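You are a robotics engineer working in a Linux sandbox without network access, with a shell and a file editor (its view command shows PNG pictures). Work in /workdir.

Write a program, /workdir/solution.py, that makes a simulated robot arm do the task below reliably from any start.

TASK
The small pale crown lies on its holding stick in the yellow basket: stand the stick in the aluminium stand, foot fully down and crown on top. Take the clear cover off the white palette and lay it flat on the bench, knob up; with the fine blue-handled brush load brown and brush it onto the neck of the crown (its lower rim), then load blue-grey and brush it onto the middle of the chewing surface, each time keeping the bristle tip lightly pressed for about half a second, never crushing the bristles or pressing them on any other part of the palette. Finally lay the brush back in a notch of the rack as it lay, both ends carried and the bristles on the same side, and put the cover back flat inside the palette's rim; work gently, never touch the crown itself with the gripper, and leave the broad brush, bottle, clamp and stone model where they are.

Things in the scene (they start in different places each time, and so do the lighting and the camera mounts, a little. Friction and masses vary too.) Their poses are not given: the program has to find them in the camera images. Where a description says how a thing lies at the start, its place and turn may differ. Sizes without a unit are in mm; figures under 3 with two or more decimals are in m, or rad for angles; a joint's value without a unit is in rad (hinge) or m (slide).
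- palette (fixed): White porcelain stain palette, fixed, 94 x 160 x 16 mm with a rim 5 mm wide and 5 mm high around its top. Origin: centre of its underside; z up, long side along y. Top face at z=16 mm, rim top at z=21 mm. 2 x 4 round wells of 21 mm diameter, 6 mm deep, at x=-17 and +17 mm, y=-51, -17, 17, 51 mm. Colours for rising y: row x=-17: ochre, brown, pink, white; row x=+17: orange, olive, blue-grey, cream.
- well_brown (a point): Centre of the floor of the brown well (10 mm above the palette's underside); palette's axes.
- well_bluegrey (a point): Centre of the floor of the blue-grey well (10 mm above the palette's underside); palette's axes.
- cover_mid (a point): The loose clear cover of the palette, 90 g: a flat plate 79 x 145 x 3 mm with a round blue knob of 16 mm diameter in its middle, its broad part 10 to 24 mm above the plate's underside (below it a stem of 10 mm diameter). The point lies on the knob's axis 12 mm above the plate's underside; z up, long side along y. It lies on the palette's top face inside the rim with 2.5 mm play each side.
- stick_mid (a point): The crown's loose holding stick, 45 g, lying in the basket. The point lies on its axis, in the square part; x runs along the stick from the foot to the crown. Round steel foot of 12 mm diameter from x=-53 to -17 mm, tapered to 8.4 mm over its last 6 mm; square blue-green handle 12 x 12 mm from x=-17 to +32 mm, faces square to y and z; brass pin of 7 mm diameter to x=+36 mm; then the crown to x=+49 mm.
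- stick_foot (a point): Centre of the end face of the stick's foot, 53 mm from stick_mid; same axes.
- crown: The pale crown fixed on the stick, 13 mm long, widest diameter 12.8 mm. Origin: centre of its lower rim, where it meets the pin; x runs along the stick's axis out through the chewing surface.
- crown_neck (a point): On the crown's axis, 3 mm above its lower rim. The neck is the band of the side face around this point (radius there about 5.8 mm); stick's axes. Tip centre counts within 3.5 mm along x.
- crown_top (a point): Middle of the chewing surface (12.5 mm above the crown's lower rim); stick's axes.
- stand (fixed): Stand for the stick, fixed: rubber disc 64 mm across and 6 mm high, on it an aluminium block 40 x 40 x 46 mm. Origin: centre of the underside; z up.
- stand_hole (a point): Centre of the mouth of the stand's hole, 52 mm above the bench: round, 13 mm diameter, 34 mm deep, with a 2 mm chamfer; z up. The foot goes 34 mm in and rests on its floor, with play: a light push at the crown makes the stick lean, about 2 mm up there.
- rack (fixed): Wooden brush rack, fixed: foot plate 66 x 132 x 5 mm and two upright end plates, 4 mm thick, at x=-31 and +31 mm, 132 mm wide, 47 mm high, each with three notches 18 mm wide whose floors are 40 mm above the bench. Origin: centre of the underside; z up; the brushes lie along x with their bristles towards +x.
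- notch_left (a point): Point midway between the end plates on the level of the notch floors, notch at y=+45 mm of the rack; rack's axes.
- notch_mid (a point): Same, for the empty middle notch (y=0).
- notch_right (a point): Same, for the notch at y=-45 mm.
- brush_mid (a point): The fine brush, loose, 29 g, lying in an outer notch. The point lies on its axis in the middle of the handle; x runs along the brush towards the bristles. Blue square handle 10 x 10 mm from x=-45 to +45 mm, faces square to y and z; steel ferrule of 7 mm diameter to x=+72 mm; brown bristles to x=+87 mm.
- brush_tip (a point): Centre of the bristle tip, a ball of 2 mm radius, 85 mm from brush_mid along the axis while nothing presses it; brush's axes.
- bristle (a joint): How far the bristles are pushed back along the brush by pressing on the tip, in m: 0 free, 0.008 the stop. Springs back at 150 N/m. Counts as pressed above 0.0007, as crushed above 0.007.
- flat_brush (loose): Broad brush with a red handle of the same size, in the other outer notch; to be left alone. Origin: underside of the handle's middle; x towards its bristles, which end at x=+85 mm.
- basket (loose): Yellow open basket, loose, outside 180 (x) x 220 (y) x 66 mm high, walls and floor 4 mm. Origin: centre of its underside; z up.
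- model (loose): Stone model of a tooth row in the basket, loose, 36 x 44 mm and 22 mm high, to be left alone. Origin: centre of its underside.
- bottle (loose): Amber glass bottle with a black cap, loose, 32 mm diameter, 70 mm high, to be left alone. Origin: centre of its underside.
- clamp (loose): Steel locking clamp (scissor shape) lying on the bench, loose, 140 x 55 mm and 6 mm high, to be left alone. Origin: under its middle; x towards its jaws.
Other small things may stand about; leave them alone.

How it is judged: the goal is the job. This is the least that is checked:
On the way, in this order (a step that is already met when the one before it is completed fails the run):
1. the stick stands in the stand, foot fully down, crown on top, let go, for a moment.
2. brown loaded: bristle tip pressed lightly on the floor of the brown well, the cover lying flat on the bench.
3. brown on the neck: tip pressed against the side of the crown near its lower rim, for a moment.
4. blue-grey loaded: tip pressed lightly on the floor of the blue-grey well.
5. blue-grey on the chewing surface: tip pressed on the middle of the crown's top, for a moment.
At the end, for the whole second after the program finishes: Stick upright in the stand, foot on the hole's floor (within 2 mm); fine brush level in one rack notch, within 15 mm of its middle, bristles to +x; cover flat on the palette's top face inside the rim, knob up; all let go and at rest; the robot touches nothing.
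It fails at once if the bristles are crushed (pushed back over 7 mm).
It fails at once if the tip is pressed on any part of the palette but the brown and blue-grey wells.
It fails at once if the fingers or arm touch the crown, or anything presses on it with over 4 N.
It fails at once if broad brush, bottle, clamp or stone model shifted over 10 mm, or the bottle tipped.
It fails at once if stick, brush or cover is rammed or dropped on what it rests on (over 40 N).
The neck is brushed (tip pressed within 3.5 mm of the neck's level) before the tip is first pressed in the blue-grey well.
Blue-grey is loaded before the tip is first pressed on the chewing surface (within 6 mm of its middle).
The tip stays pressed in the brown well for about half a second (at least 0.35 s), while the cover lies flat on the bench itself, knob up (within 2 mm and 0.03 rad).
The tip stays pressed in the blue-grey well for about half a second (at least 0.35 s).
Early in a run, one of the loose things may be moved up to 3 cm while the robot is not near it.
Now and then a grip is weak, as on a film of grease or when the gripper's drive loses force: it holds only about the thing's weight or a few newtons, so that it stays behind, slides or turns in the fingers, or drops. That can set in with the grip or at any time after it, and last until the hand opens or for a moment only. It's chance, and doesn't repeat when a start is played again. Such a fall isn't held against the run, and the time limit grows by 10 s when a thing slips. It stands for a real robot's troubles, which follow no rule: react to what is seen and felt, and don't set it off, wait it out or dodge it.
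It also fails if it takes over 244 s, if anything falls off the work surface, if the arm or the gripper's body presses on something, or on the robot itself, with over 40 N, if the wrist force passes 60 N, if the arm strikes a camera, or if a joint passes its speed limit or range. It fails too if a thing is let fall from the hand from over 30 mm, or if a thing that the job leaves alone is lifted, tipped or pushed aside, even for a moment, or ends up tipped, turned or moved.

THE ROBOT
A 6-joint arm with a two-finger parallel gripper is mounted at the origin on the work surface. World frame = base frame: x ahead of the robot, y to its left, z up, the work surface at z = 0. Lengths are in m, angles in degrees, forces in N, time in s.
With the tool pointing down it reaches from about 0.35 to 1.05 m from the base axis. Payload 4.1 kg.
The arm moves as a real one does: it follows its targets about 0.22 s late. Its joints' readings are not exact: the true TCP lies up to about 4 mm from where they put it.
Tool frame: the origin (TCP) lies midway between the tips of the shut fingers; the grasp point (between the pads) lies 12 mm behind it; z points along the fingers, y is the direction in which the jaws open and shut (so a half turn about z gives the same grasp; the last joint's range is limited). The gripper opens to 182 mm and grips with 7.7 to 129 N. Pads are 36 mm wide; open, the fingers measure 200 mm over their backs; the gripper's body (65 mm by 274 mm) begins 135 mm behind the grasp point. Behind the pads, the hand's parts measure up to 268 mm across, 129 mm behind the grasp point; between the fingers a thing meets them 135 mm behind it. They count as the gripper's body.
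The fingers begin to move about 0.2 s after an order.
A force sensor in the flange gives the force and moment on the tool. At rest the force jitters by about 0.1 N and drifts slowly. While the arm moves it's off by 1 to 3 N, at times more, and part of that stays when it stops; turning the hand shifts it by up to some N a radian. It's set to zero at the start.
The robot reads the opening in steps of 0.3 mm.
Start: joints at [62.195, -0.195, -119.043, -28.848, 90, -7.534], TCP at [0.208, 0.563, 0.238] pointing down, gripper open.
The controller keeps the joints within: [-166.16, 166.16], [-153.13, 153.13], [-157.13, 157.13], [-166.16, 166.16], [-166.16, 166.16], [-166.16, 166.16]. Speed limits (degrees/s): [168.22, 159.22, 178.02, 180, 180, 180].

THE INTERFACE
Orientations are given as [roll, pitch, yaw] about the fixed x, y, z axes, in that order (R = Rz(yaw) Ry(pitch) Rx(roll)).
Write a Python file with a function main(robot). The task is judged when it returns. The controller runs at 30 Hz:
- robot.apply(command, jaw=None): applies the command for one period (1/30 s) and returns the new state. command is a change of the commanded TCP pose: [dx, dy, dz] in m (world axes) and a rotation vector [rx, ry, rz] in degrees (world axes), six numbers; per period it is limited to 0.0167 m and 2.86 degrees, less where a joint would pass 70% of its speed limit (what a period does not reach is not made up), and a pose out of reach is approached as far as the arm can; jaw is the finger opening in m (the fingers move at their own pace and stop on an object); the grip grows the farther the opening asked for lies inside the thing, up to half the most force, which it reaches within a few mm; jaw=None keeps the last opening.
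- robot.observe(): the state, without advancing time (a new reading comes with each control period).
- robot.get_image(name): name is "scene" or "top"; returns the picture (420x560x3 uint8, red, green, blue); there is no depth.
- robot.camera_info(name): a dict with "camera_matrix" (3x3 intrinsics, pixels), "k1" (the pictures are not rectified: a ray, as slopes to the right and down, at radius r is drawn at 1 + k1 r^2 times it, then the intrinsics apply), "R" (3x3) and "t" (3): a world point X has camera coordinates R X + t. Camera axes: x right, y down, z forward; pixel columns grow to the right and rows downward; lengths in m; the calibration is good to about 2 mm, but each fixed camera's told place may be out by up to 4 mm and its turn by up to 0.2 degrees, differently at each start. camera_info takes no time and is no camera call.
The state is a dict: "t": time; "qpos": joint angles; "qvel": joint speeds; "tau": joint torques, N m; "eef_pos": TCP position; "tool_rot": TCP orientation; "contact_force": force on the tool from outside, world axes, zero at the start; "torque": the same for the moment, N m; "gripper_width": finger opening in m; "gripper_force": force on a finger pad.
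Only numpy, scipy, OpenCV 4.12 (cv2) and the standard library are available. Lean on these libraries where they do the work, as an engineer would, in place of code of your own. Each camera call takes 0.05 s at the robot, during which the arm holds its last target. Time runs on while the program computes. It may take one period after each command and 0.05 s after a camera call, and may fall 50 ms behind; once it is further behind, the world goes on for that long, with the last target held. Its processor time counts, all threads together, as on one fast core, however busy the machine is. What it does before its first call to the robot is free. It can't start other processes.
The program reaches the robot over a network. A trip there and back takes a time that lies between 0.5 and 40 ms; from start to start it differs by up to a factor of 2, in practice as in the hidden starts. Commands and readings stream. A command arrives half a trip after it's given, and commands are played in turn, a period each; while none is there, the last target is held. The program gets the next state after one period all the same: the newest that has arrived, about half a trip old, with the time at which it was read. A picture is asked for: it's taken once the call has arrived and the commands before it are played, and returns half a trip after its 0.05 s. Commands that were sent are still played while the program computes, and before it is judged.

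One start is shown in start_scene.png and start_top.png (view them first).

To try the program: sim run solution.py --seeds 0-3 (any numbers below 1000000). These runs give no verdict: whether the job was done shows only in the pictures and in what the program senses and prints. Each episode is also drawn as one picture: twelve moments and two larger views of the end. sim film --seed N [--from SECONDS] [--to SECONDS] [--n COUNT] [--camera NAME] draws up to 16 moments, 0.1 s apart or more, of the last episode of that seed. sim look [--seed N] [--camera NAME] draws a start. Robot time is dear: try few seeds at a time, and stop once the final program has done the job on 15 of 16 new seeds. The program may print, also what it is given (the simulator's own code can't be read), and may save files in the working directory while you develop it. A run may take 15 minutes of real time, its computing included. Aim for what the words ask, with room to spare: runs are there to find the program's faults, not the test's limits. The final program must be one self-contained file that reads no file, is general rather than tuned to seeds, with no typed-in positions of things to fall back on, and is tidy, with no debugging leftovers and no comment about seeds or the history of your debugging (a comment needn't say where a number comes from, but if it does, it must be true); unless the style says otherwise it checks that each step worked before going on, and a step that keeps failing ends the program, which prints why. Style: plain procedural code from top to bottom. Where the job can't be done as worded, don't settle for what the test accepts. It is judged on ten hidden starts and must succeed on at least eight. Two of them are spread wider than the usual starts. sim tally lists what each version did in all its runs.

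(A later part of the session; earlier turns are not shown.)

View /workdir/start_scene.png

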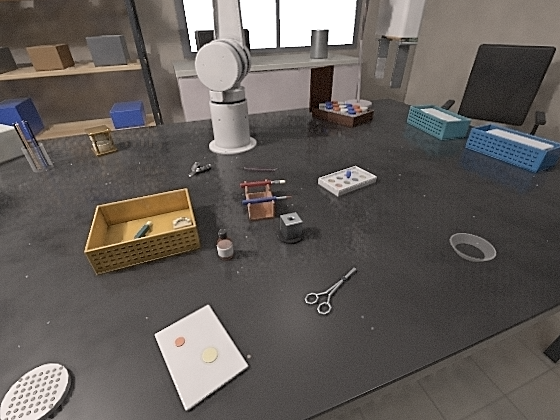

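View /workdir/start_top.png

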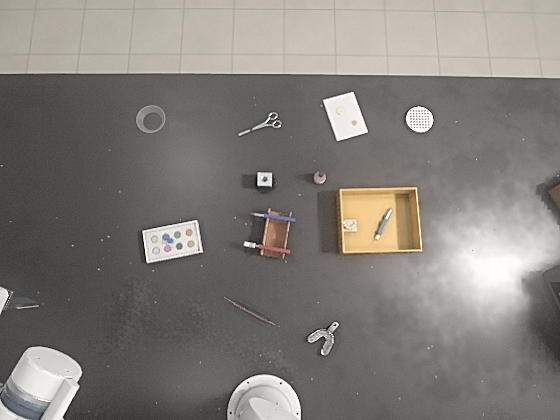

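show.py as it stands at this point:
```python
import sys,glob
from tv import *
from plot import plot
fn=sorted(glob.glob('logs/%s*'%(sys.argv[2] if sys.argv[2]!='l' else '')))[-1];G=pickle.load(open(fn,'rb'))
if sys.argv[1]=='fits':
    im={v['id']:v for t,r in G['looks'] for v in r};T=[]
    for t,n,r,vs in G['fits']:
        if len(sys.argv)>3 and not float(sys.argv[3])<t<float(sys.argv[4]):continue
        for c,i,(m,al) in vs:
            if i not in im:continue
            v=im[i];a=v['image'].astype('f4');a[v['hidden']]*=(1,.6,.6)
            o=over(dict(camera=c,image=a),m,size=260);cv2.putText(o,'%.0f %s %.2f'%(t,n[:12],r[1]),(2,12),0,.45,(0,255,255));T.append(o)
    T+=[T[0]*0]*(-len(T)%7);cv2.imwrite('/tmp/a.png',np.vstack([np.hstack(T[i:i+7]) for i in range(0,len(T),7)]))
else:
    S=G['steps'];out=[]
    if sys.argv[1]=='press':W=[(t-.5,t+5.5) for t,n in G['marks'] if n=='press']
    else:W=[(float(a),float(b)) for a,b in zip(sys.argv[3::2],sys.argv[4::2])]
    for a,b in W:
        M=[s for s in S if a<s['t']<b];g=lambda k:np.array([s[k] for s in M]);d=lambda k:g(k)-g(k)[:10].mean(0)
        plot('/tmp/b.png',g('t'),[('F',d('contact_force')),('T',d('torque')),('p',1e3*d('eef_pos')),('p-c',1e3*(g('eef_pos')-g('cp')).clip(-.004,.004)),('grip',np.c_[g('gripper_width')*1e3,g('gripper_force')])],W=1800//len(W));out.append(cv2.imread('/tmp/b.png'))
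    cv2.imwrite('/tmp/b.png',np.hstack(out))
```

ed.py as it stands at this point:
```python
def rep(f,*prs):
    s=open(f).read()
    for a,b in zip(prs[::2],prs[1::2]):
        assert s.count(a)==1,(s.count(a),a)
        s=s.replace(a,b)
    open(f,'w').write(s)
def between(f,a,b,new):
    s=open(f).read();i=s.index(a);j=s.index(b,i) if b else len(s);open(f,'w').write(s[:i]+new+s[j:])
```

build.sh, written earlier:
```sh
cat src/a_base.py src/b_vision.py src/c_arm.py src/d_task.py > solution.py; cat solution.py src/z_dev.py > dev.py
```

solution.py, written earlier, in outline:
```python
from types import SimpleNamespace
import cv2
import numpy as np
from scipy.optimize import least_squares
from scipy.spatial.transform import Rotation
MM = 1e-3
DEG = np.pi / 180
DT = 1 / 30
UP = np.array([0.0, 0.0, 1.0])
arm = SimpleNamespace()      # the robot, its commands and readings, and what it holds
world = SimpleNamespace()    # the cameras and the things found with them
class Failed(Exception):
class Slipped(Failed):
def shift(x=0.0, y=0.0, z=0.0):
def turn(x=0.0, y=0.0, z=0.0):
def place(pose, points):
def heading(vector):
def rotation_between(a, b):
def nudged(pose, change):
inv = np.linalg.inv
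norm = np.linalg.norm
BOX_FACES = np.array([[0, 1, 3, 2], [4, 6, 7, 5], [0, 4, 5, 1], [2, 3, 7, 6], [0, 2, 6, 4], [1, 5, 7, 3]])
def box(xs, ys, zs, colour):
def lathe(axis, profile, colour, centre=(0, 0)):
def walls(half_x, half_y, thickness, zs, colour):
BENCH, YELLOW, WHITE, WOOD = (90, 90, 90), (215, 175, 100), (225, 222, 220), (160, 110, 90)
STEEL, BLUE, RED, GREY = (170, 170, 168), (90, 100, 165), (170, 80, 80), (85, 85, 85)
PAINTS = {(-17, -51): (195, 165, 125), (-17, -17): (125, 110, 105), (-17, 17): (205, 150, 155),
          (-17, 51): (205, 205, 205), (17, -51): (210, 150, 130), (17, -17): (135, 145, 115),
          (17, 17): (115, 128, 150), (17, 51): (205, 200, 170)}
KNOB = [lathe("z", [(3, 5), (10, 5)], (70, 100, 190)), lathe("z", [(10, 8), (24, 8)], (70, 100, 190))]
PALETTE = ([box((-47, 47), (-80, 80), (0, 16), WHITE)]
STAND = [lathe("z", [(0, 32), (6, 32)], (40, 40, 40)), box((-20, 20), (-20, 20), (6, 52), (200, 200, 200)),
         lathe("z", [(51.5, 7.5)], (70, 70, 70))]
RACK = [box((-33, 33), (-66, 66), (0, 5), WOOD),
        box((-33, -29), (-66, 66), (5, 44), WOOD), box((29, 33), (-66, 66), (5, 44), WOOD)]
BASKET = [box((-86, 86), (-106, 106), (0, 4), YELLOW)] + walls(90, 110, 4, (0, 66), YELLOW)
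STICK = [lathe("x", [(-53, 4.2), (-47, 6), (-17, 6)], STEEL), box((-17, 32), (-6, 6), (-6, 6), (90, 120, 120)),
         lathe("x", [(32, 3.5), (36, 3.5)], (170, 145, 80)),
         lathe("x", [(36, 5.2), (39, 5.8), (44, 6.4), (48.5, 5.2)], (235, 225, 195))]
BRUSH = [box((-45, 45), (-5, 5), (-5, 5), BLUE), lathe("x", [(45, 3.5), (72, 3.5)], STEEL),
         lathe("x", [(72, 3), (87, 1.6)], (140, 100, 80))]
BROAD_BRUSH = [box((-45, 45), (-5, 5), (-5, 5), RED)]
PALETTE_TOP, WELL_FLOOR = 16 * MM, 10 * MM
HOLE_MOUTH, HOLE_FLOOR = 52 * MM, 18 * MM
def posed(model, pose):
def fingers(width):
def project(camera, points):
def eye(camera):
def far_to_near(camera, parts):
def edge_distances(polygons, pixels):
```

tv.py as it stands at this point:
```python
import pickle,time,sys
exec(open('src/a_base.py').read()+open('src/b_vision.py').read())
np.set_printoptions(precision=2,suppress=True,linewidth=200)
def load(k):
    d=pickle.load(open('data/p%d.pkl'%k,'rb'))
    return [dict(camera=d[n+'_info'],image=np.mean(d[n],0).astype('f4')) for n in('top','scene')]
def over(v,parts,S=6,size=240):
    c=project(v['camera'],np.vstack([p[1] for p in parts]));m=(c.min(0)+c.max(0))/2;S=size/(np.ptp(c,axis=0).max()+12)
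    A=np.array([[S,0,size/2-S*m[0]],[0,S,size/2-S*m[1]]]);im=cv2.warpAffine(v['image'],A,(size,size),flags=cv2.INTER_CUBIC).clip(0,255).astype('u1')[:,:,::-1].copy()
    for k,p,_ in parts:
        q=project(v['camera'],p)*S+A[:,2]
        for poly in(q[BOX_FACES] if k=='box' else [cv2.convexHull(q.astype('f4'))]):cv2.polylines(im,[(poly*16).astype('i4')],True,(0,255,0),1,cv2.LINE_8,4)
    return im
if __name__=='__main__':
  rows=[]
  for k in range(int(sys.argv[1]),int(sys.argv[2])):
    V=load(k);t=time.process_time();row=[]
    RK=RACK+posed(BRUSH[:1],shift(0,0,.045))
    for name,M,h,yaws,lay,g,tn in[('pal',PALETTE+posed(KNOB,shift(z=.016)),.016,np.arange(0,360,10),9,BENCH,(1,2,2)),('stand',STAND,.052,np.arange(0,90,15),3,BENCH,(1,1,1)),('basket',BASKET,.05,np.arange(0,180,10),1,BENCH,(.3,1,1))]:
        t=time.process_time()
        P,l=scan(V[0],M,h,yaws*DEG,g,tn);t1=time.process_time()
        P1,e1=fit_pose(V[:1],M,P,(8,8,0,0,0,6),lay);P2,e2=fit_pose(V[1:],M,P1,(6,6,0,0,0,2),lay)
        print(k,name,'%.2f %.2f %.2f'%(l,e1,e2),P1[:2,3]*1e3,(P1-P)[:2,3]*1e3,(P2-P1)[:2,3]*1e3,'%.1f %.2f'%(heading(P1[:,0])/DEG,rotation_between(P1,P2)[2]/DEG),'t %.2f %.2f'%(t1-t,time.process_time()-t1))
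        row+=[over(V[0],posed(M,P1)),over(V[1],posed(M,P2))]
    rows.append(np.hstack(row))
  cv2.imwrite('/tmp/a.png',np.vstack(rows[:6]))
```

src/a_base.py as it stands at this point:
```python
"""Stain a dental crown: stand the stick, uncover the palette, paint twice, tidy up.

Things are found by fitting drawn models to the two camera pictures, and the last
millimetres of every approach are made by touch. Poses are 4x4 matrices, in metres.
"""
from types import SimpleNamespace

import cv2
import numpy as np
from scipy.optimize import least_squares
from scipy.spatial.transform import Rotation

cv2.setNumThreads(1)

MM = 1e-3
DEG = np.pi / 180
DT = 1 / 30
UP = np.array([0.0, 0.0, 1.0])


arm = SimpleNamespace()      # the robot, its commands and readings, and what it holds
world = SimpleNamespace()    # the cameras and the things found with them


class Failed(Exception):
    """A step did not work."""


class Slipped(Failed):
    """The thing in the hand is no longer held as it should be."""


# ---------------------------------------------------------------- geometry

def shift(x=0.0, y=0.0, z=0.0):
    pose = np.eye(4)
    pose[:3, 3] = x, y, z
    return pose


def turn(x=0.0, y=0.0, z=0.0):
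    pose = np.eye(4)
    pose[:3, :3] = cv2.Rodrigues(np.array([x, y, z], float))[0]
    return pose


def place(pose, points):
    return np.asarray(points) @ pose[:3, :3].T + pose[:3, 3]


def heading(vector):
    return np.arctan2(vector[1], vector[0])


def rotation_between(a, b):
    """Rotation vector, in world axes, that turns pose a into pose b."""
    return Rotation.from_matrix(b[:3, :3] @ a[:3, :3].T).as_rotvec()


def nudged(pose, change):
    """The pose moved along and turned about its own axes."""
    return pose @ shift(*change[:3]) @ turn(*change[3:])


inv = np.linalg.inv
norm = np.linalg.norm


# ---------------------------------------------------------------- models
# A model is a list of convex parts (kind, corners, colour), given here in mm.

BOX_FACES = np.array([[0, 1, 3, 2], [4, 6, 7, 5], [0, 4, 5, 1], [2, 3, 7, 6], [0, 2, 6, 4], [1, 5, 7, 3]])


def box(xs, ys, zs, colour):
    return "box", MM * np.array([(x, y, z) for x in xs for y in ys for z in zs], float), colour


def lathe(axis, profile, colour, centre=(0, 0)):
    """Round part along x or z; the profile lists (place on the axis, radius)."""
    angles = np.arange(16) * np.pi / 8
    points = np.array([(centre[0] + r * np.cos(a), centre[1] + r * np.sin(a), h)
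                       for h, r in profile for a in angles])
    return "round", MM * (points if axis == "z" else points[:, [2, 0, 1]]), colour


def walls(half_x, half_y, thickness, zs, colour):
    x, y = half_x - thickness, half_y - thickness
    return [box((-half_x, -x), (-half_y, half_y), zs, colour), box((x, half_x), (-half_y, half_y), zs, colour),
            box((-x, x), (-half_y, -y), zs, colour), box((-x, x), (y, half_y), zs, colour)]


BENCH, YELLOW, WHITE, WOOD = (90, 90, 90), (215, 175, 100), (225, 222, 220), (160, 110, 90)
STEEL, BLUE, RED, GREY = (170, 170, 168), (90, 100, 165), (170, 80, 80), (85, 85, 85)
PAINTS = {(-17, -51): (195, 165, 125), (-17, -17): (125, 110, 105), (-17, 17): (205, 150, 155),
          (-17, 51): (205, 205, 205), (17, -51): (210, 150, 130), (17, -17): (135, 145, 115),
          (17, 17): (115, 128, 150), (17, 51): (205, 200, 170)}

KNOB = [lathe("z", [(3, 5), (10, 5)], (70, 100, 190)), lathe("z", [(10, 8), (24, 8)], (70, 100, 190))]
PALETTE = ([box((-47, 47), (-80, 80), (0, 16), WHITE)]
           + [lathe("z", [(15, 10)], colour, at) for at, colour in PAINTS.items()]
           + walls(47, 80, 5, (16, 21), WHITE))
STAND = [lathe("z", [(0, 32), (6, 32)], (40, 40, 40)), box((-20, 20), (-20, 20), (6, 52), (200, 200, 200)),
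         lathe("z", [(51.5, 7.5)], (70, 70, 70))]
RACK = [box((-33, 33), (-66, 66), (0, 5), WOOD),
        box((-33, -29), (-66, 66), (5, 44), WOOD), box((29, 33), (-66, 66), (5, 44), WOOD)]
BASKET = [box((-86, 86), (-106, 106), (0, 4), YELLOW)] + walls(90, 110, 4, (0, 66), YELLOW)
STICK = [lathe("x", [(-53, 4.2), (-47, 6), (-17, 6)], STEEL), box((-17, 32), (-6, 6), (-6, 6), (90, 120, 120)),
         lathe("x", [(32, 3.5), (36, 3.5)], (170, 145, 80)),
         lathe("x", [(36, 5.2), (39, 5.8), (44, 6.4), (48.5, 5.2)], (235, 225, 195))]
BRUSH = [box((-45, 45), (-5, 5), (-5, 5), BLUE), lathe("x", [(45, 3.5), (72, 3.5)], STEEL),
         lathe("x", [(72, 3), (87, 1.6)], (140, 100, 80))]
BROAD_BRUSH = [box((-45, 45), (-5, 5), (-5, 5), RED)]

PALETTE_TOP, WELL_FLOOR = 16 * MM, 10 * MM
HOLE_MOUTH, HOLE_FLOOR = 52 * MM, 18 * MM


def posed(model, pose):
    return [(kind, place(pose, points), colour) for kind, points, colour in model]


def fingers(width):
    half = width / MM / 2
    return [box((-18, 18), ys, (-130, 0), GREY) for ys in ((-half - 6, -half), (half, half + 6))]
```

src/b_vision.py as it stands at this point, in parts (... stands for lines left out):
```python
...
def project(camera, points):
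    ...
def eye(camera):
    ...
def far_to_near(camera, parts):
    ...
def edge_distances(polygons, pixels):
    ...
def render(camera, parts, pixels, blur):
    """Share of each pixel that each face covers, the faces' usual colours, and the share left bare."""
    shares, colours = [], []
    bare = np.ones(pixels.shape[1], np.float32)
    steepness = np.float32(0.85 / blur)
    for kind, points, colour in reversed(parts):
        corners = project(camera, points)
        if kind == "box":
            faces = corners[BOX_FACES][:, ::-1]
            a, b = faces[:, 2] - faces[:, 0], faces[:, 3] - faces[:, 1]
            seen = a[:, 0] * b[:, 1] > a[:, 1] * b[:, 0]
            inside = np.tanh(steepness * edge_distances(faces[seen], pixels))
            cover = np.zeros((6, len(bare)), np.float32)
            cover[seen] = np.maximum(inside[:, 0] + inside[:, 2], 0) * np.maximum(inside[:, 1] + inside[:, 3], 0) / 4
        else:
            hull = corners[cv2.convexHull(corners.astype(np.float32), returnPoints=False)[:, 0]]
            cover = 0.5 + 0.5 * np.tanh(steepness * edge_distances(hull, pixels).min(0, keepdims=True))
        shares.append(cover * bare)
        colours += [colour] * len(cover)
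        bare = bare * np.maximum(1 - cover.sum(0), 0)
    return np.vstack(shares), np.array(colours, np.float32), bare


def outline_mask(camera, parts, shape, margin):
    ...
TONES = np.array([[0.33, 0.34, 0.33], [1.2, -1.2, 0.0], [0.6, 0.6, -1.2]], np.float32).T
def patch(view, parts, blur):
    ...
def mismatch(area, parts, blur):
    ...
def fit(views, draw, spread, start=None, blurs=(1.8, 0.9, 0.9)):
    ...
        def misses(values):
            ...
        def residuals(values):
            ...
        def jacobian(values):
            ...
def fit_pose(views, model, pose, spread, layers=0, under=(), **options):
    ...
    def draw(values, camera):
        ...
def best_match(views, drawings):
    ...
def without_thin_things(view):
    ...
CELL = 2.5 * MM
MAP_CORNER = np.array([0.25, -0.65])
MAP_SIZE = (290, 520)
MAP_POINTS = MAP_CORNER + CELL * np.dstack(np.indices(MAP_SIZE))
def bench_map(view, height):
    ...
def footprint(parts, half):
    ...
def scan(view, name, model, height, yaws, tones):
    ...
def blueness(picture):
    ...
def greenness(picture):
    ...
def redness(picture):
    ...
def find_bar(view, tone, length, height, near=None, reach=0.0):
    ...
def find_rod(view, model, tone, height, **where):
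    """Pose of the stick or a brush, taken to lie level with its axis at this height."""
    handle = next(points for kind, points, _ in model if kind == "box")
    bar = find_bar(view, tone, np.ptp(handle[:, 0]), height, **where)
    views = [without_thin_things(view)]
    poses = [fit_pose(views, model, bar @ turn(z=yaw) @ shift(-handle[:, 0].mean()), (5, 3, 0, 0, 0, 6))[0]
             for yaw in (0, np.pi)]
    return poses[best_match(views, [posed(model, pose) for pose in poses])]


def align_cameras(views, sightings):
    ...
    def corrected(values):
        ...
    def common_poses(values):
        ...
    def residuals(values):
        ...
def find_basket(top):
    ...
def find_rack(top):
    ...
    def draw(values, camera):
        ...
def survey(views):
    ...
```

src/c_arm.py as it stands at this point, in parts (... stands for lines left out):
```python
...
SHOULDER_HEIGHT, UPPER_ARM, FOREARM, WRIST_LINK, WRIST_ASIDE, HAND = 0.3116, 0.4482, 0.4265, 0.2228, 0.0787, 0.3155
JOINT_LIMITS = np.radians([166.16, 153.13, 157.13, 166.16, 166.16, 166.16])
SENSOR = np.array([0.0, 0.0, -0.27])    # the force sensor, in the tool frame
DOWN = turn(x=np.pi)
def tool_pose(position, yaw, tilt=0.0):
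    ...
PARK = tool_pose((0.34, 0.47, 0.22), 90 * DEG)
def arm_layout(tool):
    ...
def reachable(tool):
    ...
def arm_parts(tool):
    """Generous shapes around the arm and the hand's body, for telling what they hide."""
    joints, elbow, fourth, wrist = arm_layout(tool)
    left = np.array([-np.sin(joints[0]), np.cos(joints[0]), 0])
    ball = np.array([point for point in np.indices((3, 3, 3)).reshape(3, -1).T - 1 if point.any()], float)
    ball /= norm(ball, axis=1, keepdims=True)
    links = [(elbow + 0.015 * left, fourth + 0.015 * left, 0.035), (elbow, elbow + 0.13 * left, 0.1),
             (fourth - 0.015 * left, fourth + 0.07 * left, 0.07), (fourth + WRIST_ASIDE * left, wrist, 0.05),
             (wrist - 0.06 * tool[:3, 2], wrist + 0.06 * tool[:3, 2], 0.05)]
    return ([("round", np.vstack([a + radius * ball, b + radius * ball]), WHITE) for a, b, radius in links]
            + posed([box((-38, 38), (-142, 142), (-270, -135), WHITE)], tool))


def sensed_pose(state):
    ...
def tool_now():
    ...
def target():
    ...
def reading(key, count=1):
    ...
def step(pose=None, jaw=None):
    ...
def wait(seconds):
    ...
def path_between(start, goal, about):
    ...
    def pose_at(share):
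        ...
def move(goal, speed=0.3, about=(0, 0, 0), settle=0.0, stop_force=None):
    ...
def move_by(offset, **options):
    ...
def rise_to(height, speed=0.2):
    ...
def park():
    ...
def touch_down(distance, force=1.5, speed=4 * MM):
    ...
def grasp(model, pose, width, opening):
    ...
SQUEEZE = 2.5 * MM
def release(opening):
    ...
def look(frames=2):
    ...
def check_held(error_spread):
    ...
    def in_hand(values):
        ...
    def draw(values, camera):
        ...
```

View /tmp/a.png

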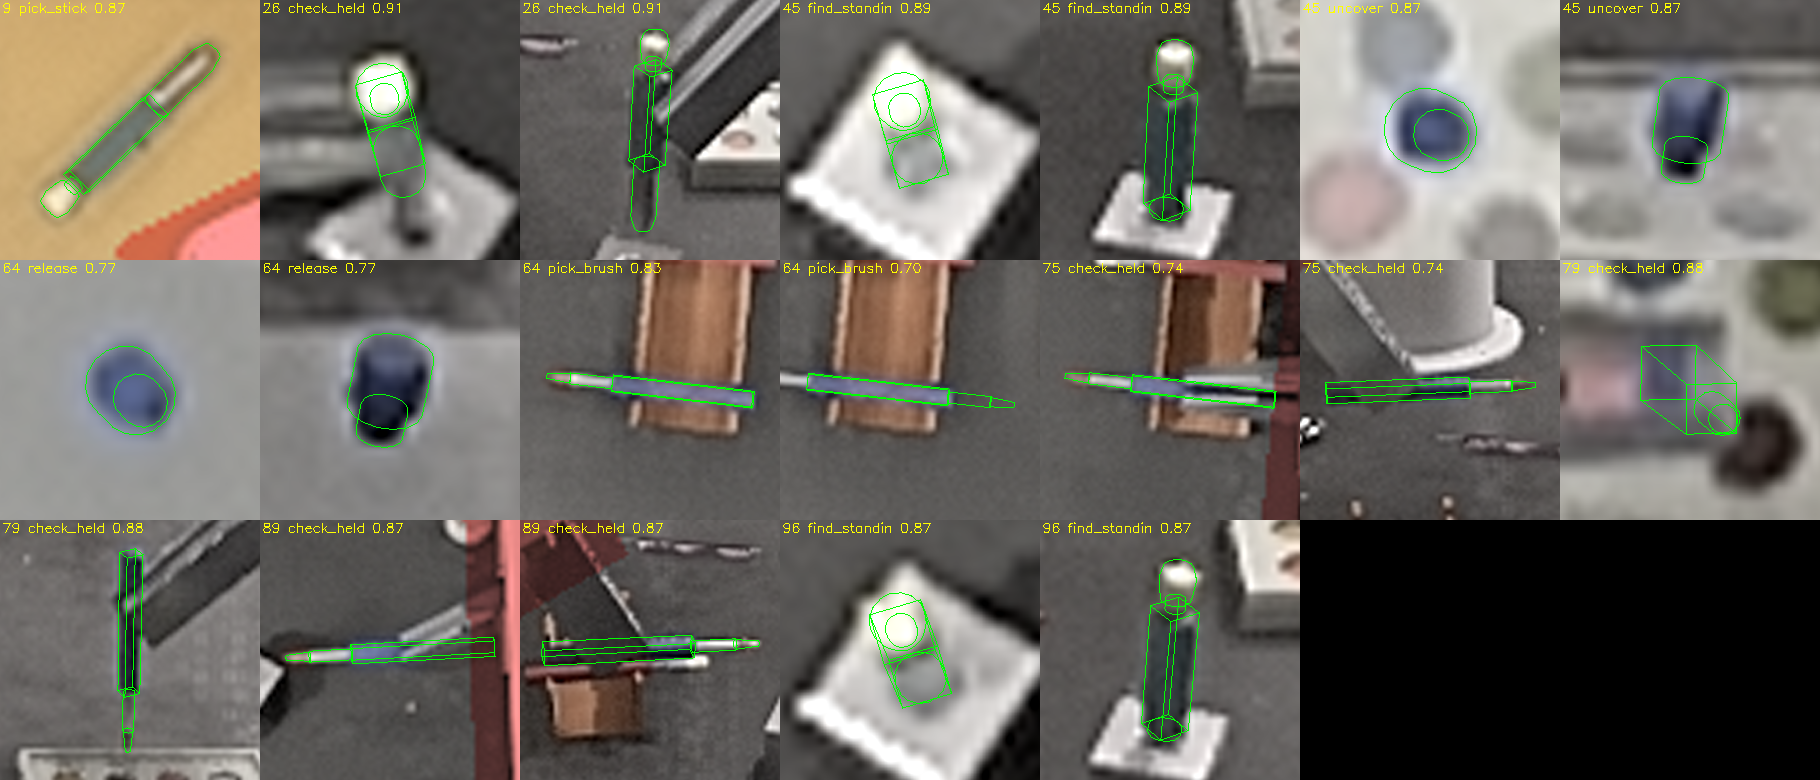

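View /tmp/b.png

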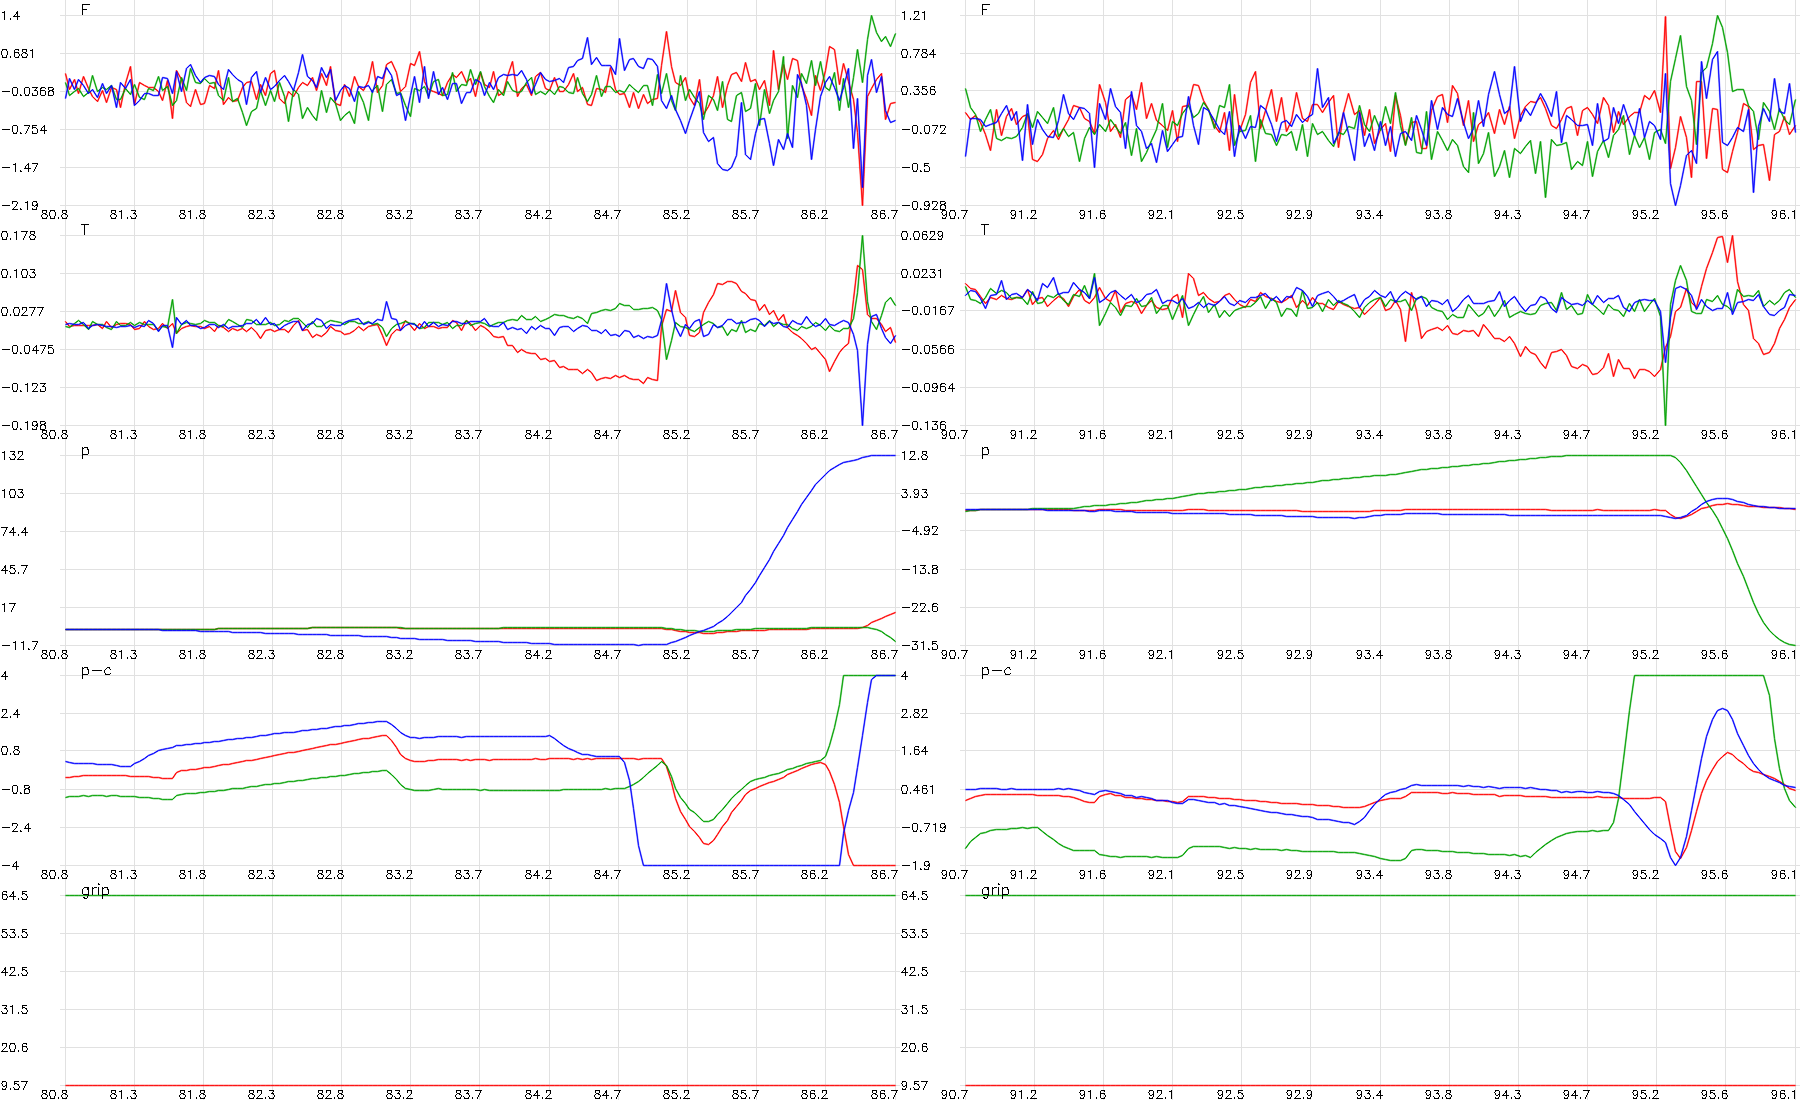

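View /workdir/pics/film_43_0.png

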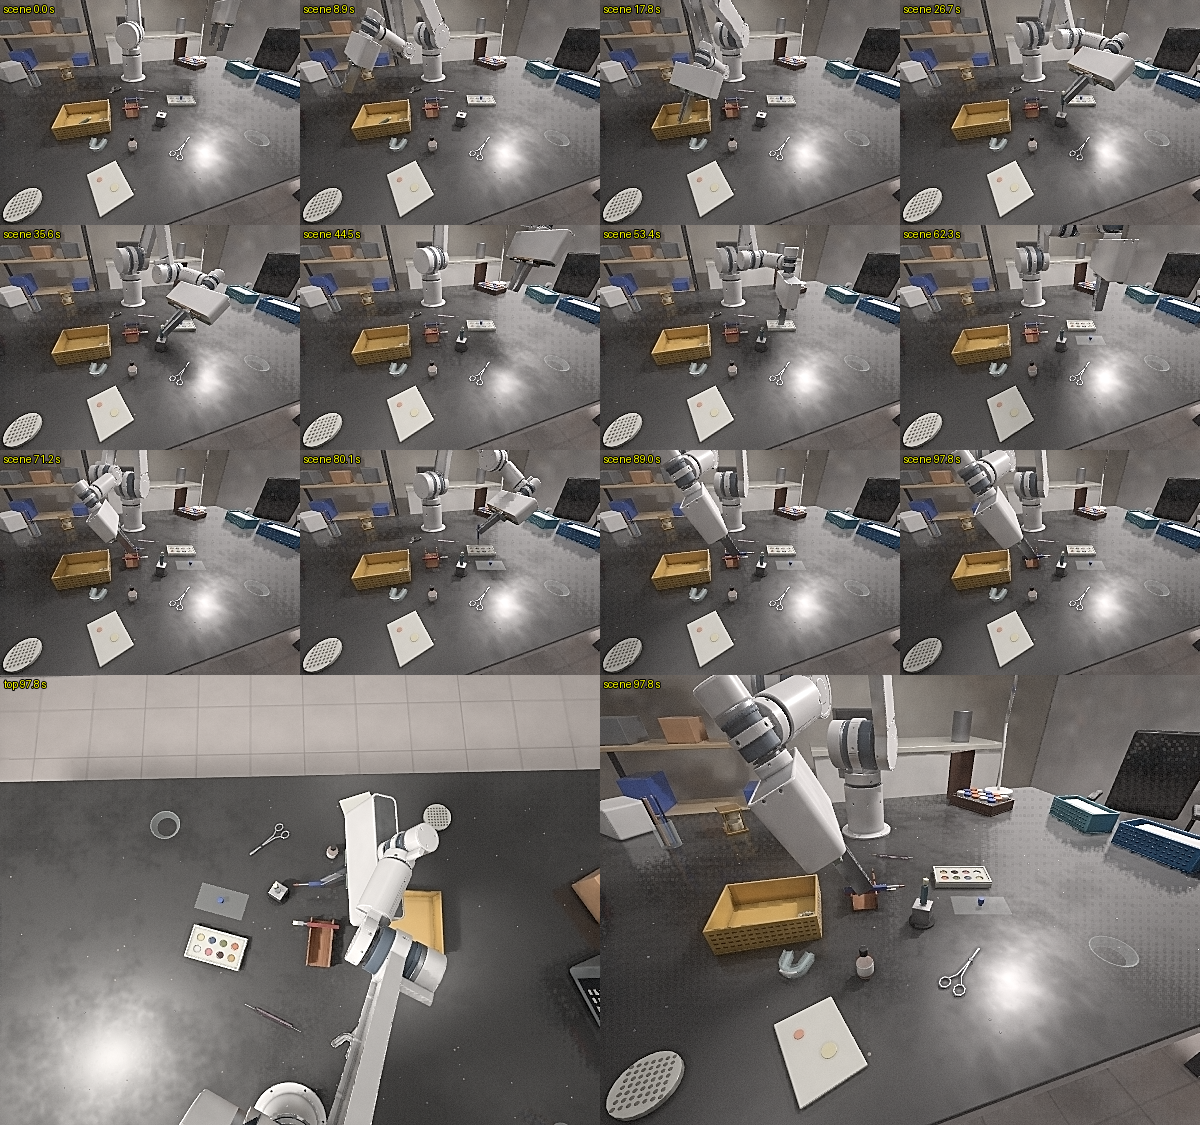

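```bash
cd /workdir; cat > big.py <<'E'
import sys,glob
from tv import *
fn=sorted(glob.glob('logs/%s*'%(sys.argv[1] if sys.argv[1]!='l' else '')))[-1];G=pickle.load(open(fn,'rb'))
im={v['id']:v for t,r in G['looks'] for v in r};T=[]
for t,n,r,vs in G['fits']:
    if round(t) not in map(int,sys.argv[2:]):continue
    for c,i,(m,al) in vs:
        a=im[i]['image'].astype('f4');a=255*(a/255)**.7
        q=project(c,np.vstack([p[1] for p in m]));mm=(q.min(0)+q.max(0))/2;S=450/(np.ptp(q,axis=0).max()+24)
        A=np.array([[S,0,225-S*mm[0]],[0,S,225-S*mm[1]]]);o=cv2.warpAffine(a,A,(450,450),flags=cv2.INTER_CUBIC).clip(0,255).astype('u1')[:,:,::-1].copy();o2=o.copy()
        for k,p,col in al:
            q=project(c,p)*S+A[:,2]
            cv2.polylines(o2,[(cv2.convexHull(q.astype('f4'))*16).astype('i4')],True,(0,0,255) if col==GREY else (0,255,0),1,cv2.LINE_8,4)
        T+=[o,o2]
T+=[T[0]*0]*(-len(T)%4);cv2.imwrite('/tmp/a.png',np.vstack([np.hstack(T[i:i+4]) for i in range(0,len(T),4)]))
E
python3 big.py l 26 75 79 89; python3 show.py w l 12 20 26 41 50 61
```

View /tmp/a.png

View /tmp/b.png

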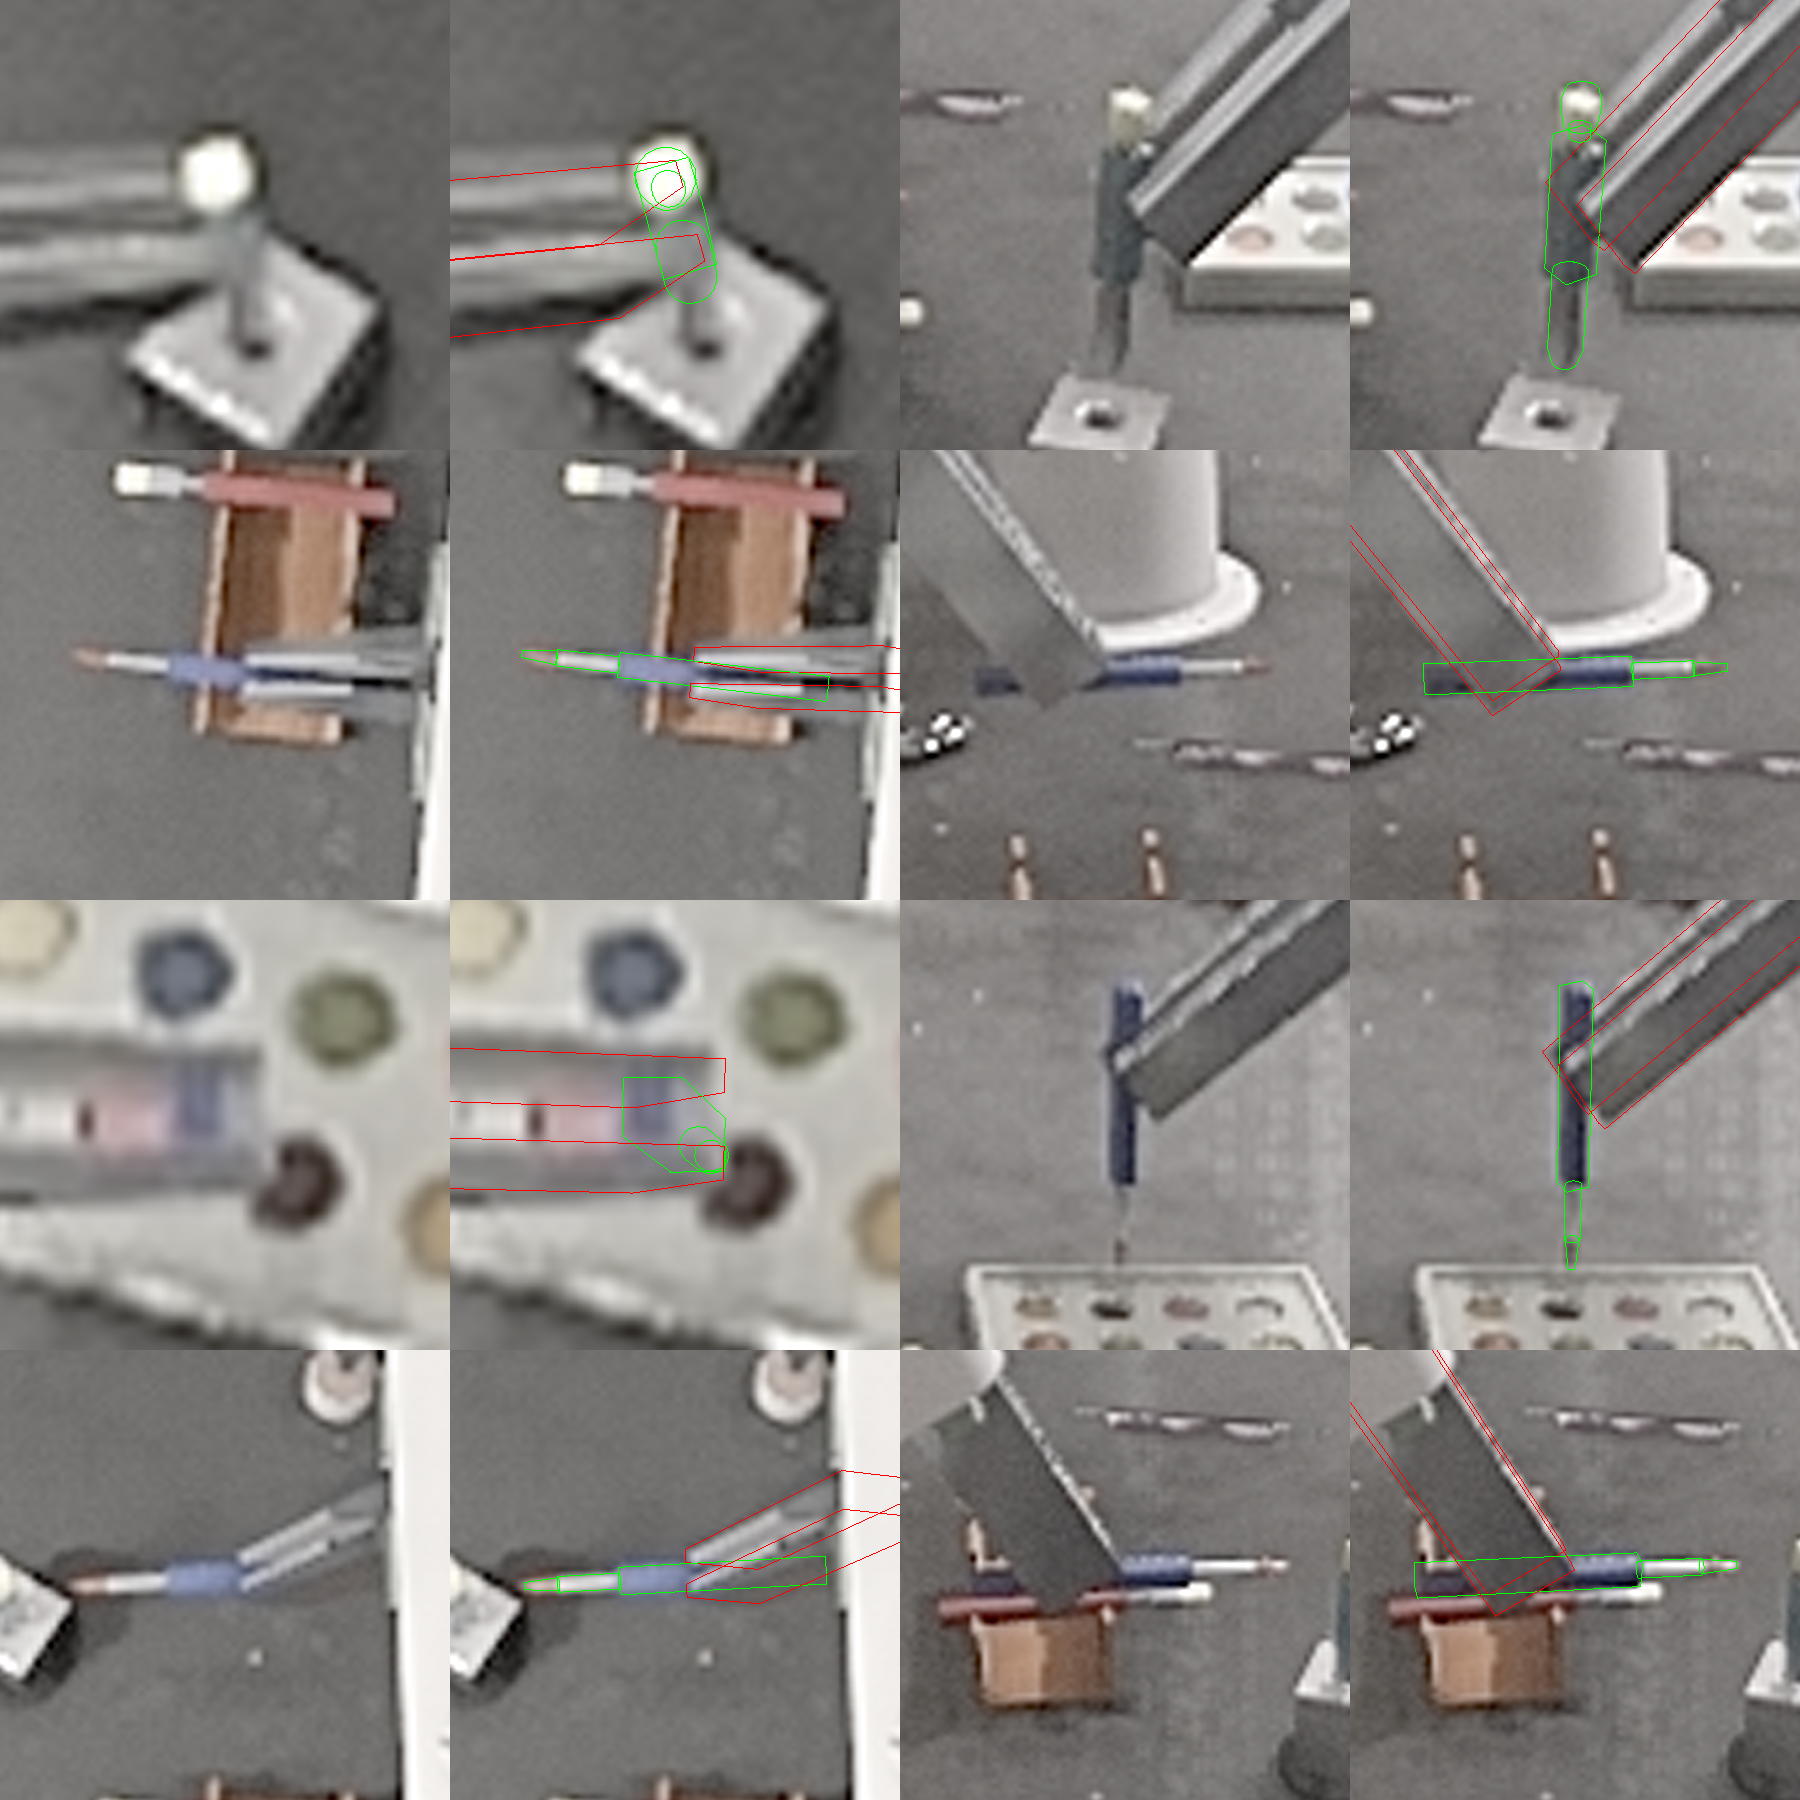

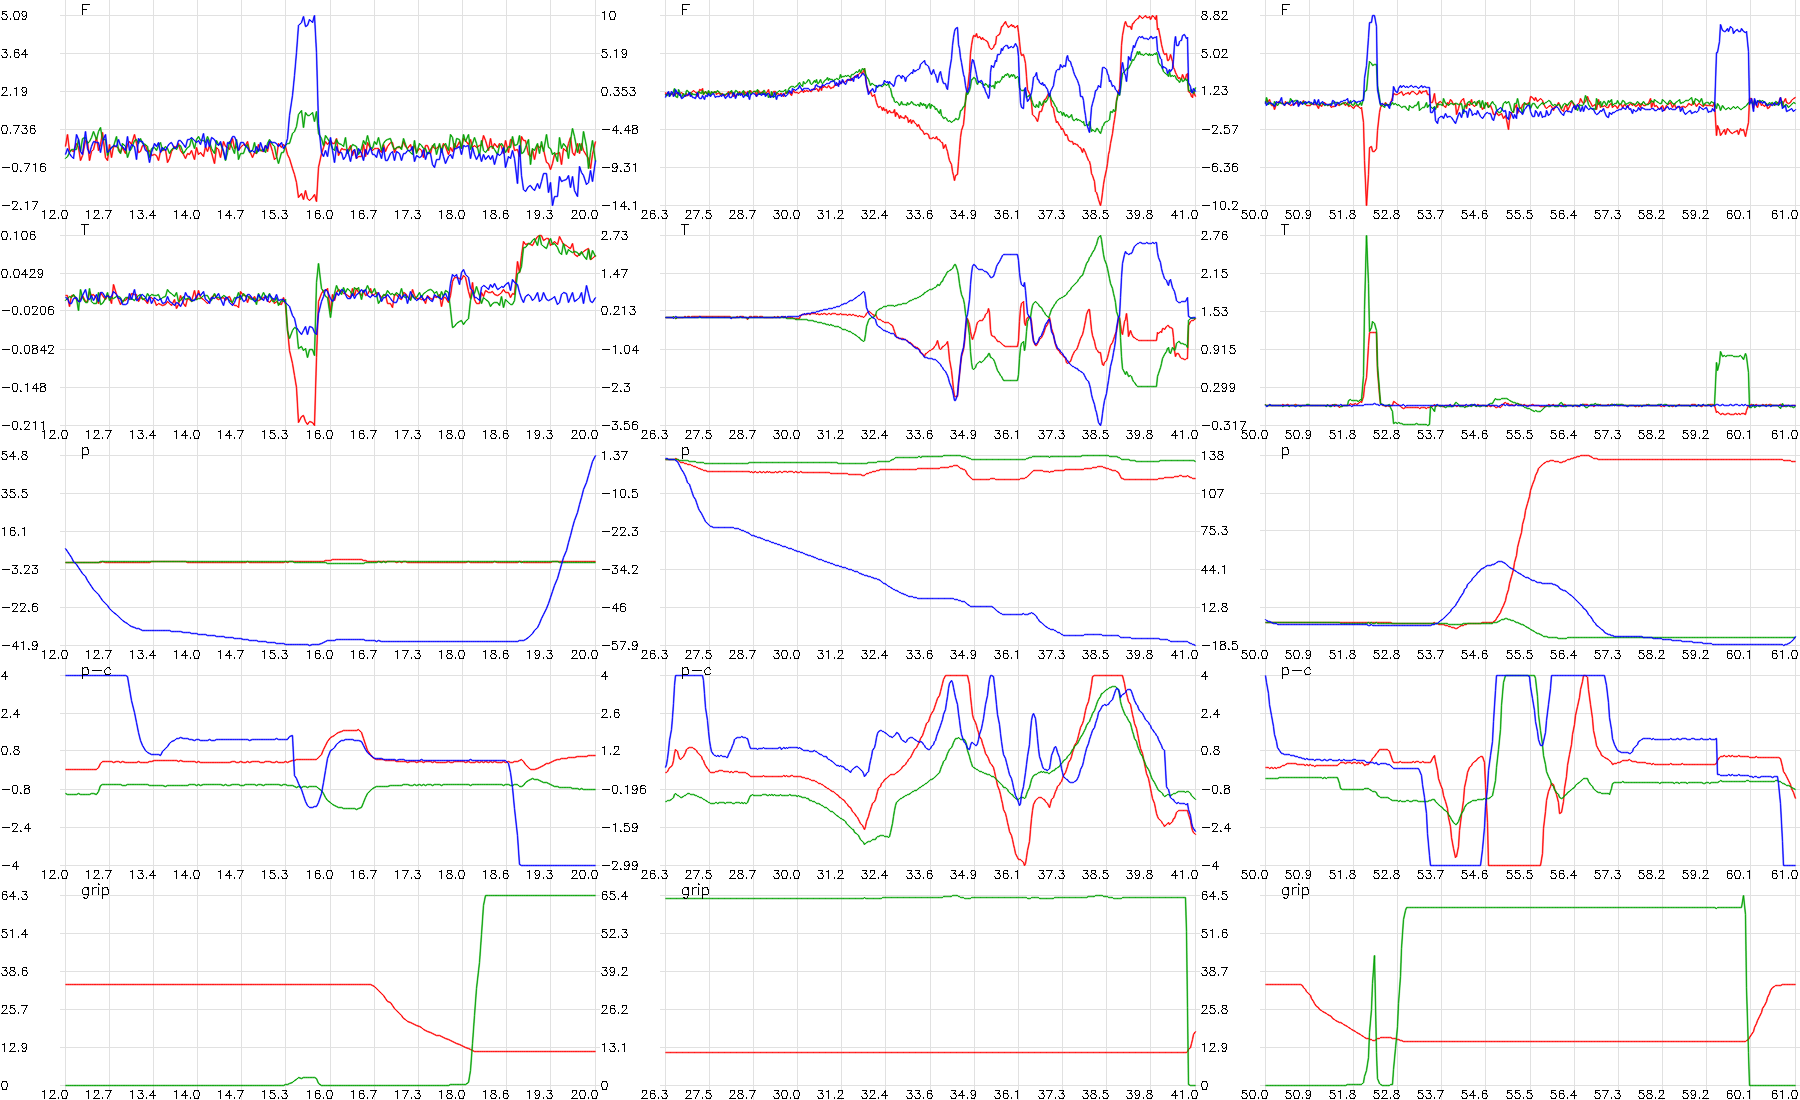

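```bash
cd /workdir; python3 - <<'E'
from ed import *
between('src/a_base.py','# A model is','def walls','''# A model is a list of convex parts (faces, corners, colour), given here in mm.
# Each listed face is shaded on its own; a part without faces has one shade all over.

BOX_FACES = np.array([[2, 3, 1, 0], [5, 7, 6, 4], [1, 5, 4, 0], [6, 7, 3, 2], [4, 6, 2, 0], [3, 7, 5, 1]])
TUBE_FACES = np.array([[i, i + 8, (i + 1) % 8 + 8, (i + 1) % 8] for i in range(8)])


def box(xs, ys, zs, colour):
    return BOX_FACES, MM * np.array([(x, y, z) for x in xs for y in ys for z in zs], float), colour


def lathe(axis, profile, colour, centre=(0, 0), sides=16):
    """Round part along x or z; the profile lists (place on the axis, radius)."""
    angles = np.arange(sides) * 2 * np.pi / sides
    points = np.array([(centre[0] + r * np.cos(a), centre[1] + r * np.sin(a), h)
                       for h, r in profile for a in angles])
    return None, MM * (points if axis == "z" else points[:, [2, 0, 1]]), colour


def tube(start, end, colour):
    """Round part along x, between two (x, radius), whose shade changes round its side."""
    return TUBE_FACES, lathe("x", (start, end), colour, sides=8)[1], colour


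''')
rep('src/a_base.py','[(kind, place(pose, points), colour) for kind, points, colour in model]','[(faces, place(pose, points), colour) for faces, points, colour in model]')
between('src/b_vision.py','    for kind, points, colour in reversed','        else:\n            hull','''    for faces, points, colour in reversed(parts):
        corners = project(camera, points)
        if faces is not None:
            quads = corners[faces]
            a, b = quads[:, 2] - quads[:, 0], quads[:, 3] - quads[:, 1]
            seen = a[:, 0] * b[:, 1] > a[:, 1] * b[:, 0]
            inside = np.tanh(steepness * edge_distances(quads[seen], pixels))
            cover = np.zeros((len(faces), len(bare)), np.float32)
            cover[seen] = np.maximum(inside[:, 0] + inside[:, 2], 0) * np.maximum(inside[:, 1] + inside[:, 3], 0) / 4
''')
rep('src/b_vision.py','for kind, points, _ in model if kind == "box"','for faces, points, _ in model if faces is BOX_FACES')
rep('src/c_arm.py','[("round", np','[(None, np')
rep('tv.py',"q[BOX_FACES] if k=='box' else","q[k] if k is not None and len(k)==6 else")
E
sh build.sh; cat > t4.py <<'E'
import pickle,sys
from solution import *
from tv import load
np.set_printoptions(precision=2,suppress=True,linewidth=200)
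if sys.argv[1]=='f':
  L,I,C=pickle.load(open('e1.pkl','rb'));V0=load(0)
  for s,im in I[1:7]:
    T=sensed_pose(s);V=[dict(camera=C[n],image=im[n].astype('f4'),behind=b['image']) for n,b in zip(('top','scene'),V0)];survey(load(0))
    for v,c in zip(V,world.cameras):v['camera']=c;v['hidden']=outline_mask(c,arm_parts(T),(420,560),1)
    def draw(x,c):
        h=s['gripper_width']/2/MM;ps=[]
        for sg in(-1,1):
            pts=np.array([(xx*(18+x[3]),y,z) for xx in(-1,1) for k in(0,1) for z,th in((-130,12+x[5]),(0,5+x[4])) for y in [sorted((sg*h,sg*(h+th)))[k]]])*MM
            ps.append((BOX_FACES,pts,GREY))
        p=far_to_near(c,posed(ps,shift(*x[:3]*MM)@T));return p,p
    print(*fit(V,draw,(4,4,4,2,3,4)))
if sys.argv[1]=='b':
  R=[]
  for k in range(16):
    V=load(k);survey(V);B=find_rod(V[0],BRUSH,blueness,.045);r=[]
    for M in(BRUSH,[BRUSH[0],tube((45,3.6),(72,3.6),STEEL),BRUSH[2]],[BRUSH[0],tube((45,3.6),(72,3.6),STEEL),tube((72,3.1),(86.5,1.8),BRUSH[2][2])]):
        B2,e=fit_pose([dict(without_thin_things(v)) for v in V],M,B,(3,3,3,0,2,3),under=posed(RACK,world.rack));r.append([B2[2,3]*1e3-45,place(B2,TIP)[2]*1e3-45,(inv(B)@B2)[0,3]*1e3,e])
    R.append(r)
  print(np.mean(R,0),np.std(R,0))
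if sys.argv[1]=='s':
  G=pickle.load(open('logs/001_6222.pkl','rb'));vars(world).update(G['world']);CR=STICK[3][2]
  for crown in ([STICK[3]],[lathe('x',[(36,5.2),(39,5.8),(44,6.4)],CR),lathe('x',[(46,6),(48.5,5)],CR)],[tube((36,5.5),(45,6.6),CR),lathe('x',[(45,6.3),(48.5,5)],CR)],[tube((36,5.5),(47,6.5),CR),lathe('x',[(47,6),(48.5,5)],CR)]):
   for t,V in G['looks']:
    if t<44 or 70<t<95:continue
    V=[dict(v,image=v['image'].astype('f4'),behind=b) for v,b in zip(V,world.empty_stand)]
    up=shift(*place(world.stand,HOLE_FLOOR*UP))@turn(z=105*DEG)@turn(y=-np.pi/2)
    M=posed([lathe("x",[(-19,6),(-17,6)],STEEL)]+STICK[1:3]+crown,shift(*-FOOT))
    f,e=fit_pose(V,M,up,(3,0,0,0,1.5,1.5));print(round(t),(place(f,(.1,0,0))-place(up,(.1,0,0)))*1e3,'%.2f'%e,end=' | ')
   print()
E
export OMP_NUM_THREADS=1 OPENBLAS_NUM_THREADS=1; python3 t4.py f >/tmp/o1 & python3 t4.py b >/tmp/o2 & python3 t4.py s; wait; cat /tmp/o1 /tmp/o2
```

```text
45 [-1.32  0.04  1.91] 0.89 | 64 [-1.3   0.01  1.92] 0.89 | 64 [-1.29  0.    1.94] 0.89 | 96 [-1.72  2.67  3.21] 0.87 | 
45 [-1.05 -0.01  0.66] 0.94 | 64 [-1.03 -0.02  0.65] 0.94 | 64 [-1.03 -0.02  0.65] 0.93 | 96 [-1.53  2.84  1.47] 0.92 | 
45 [-1.38  0.03  0.85] 0.93 | 64 [-1.37  0.01  0.86] 0.93 | 64 [-1.35  0.01  0.86] 0.93 | 96 [-1.86  2.79  2.01] 0.92 | 
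45 [-1.41 -0.    0.06] 0.94 | 64 [-1.42 -0.02  0.05] 0.94 | 64 [-1.41 -0.02  0.05] 0.94 | 96 [-1.87  2.85  1.05] 0.92 | 
[10.8  -4.85  0.07 -6.21  2.75  3.75] 0.9205101747547996
[-2.81 -0.36  7.73  0.54 -4.38  2.3 ] 0.9665641801667082
[ 3.49 -1.27  1.05 -1.28  3.48  3.89] 0.9244869961458456
[ 2.37 -1.5  -2.39  0.07  0.25 -0.16] 0.7694733752446099
[-0.61 -0.89 -2.19 -2.36  3.31  2.7 ] 0.8981162930809244
[ 3.65  0.42  2.46 -1.24  4.45  3.21] 0.9059748047824756
[[0.88 1.46 0.45 0.8 ]
 [0.78 0.87 0.52 0.82]
 [0.76 0.81 0.76 0.82]] [[0.56 1.08 0.47 0.04]
 [0.54 0.78 0.55 0.04]
 [0.54 0.73 0.53 0.04]]
```

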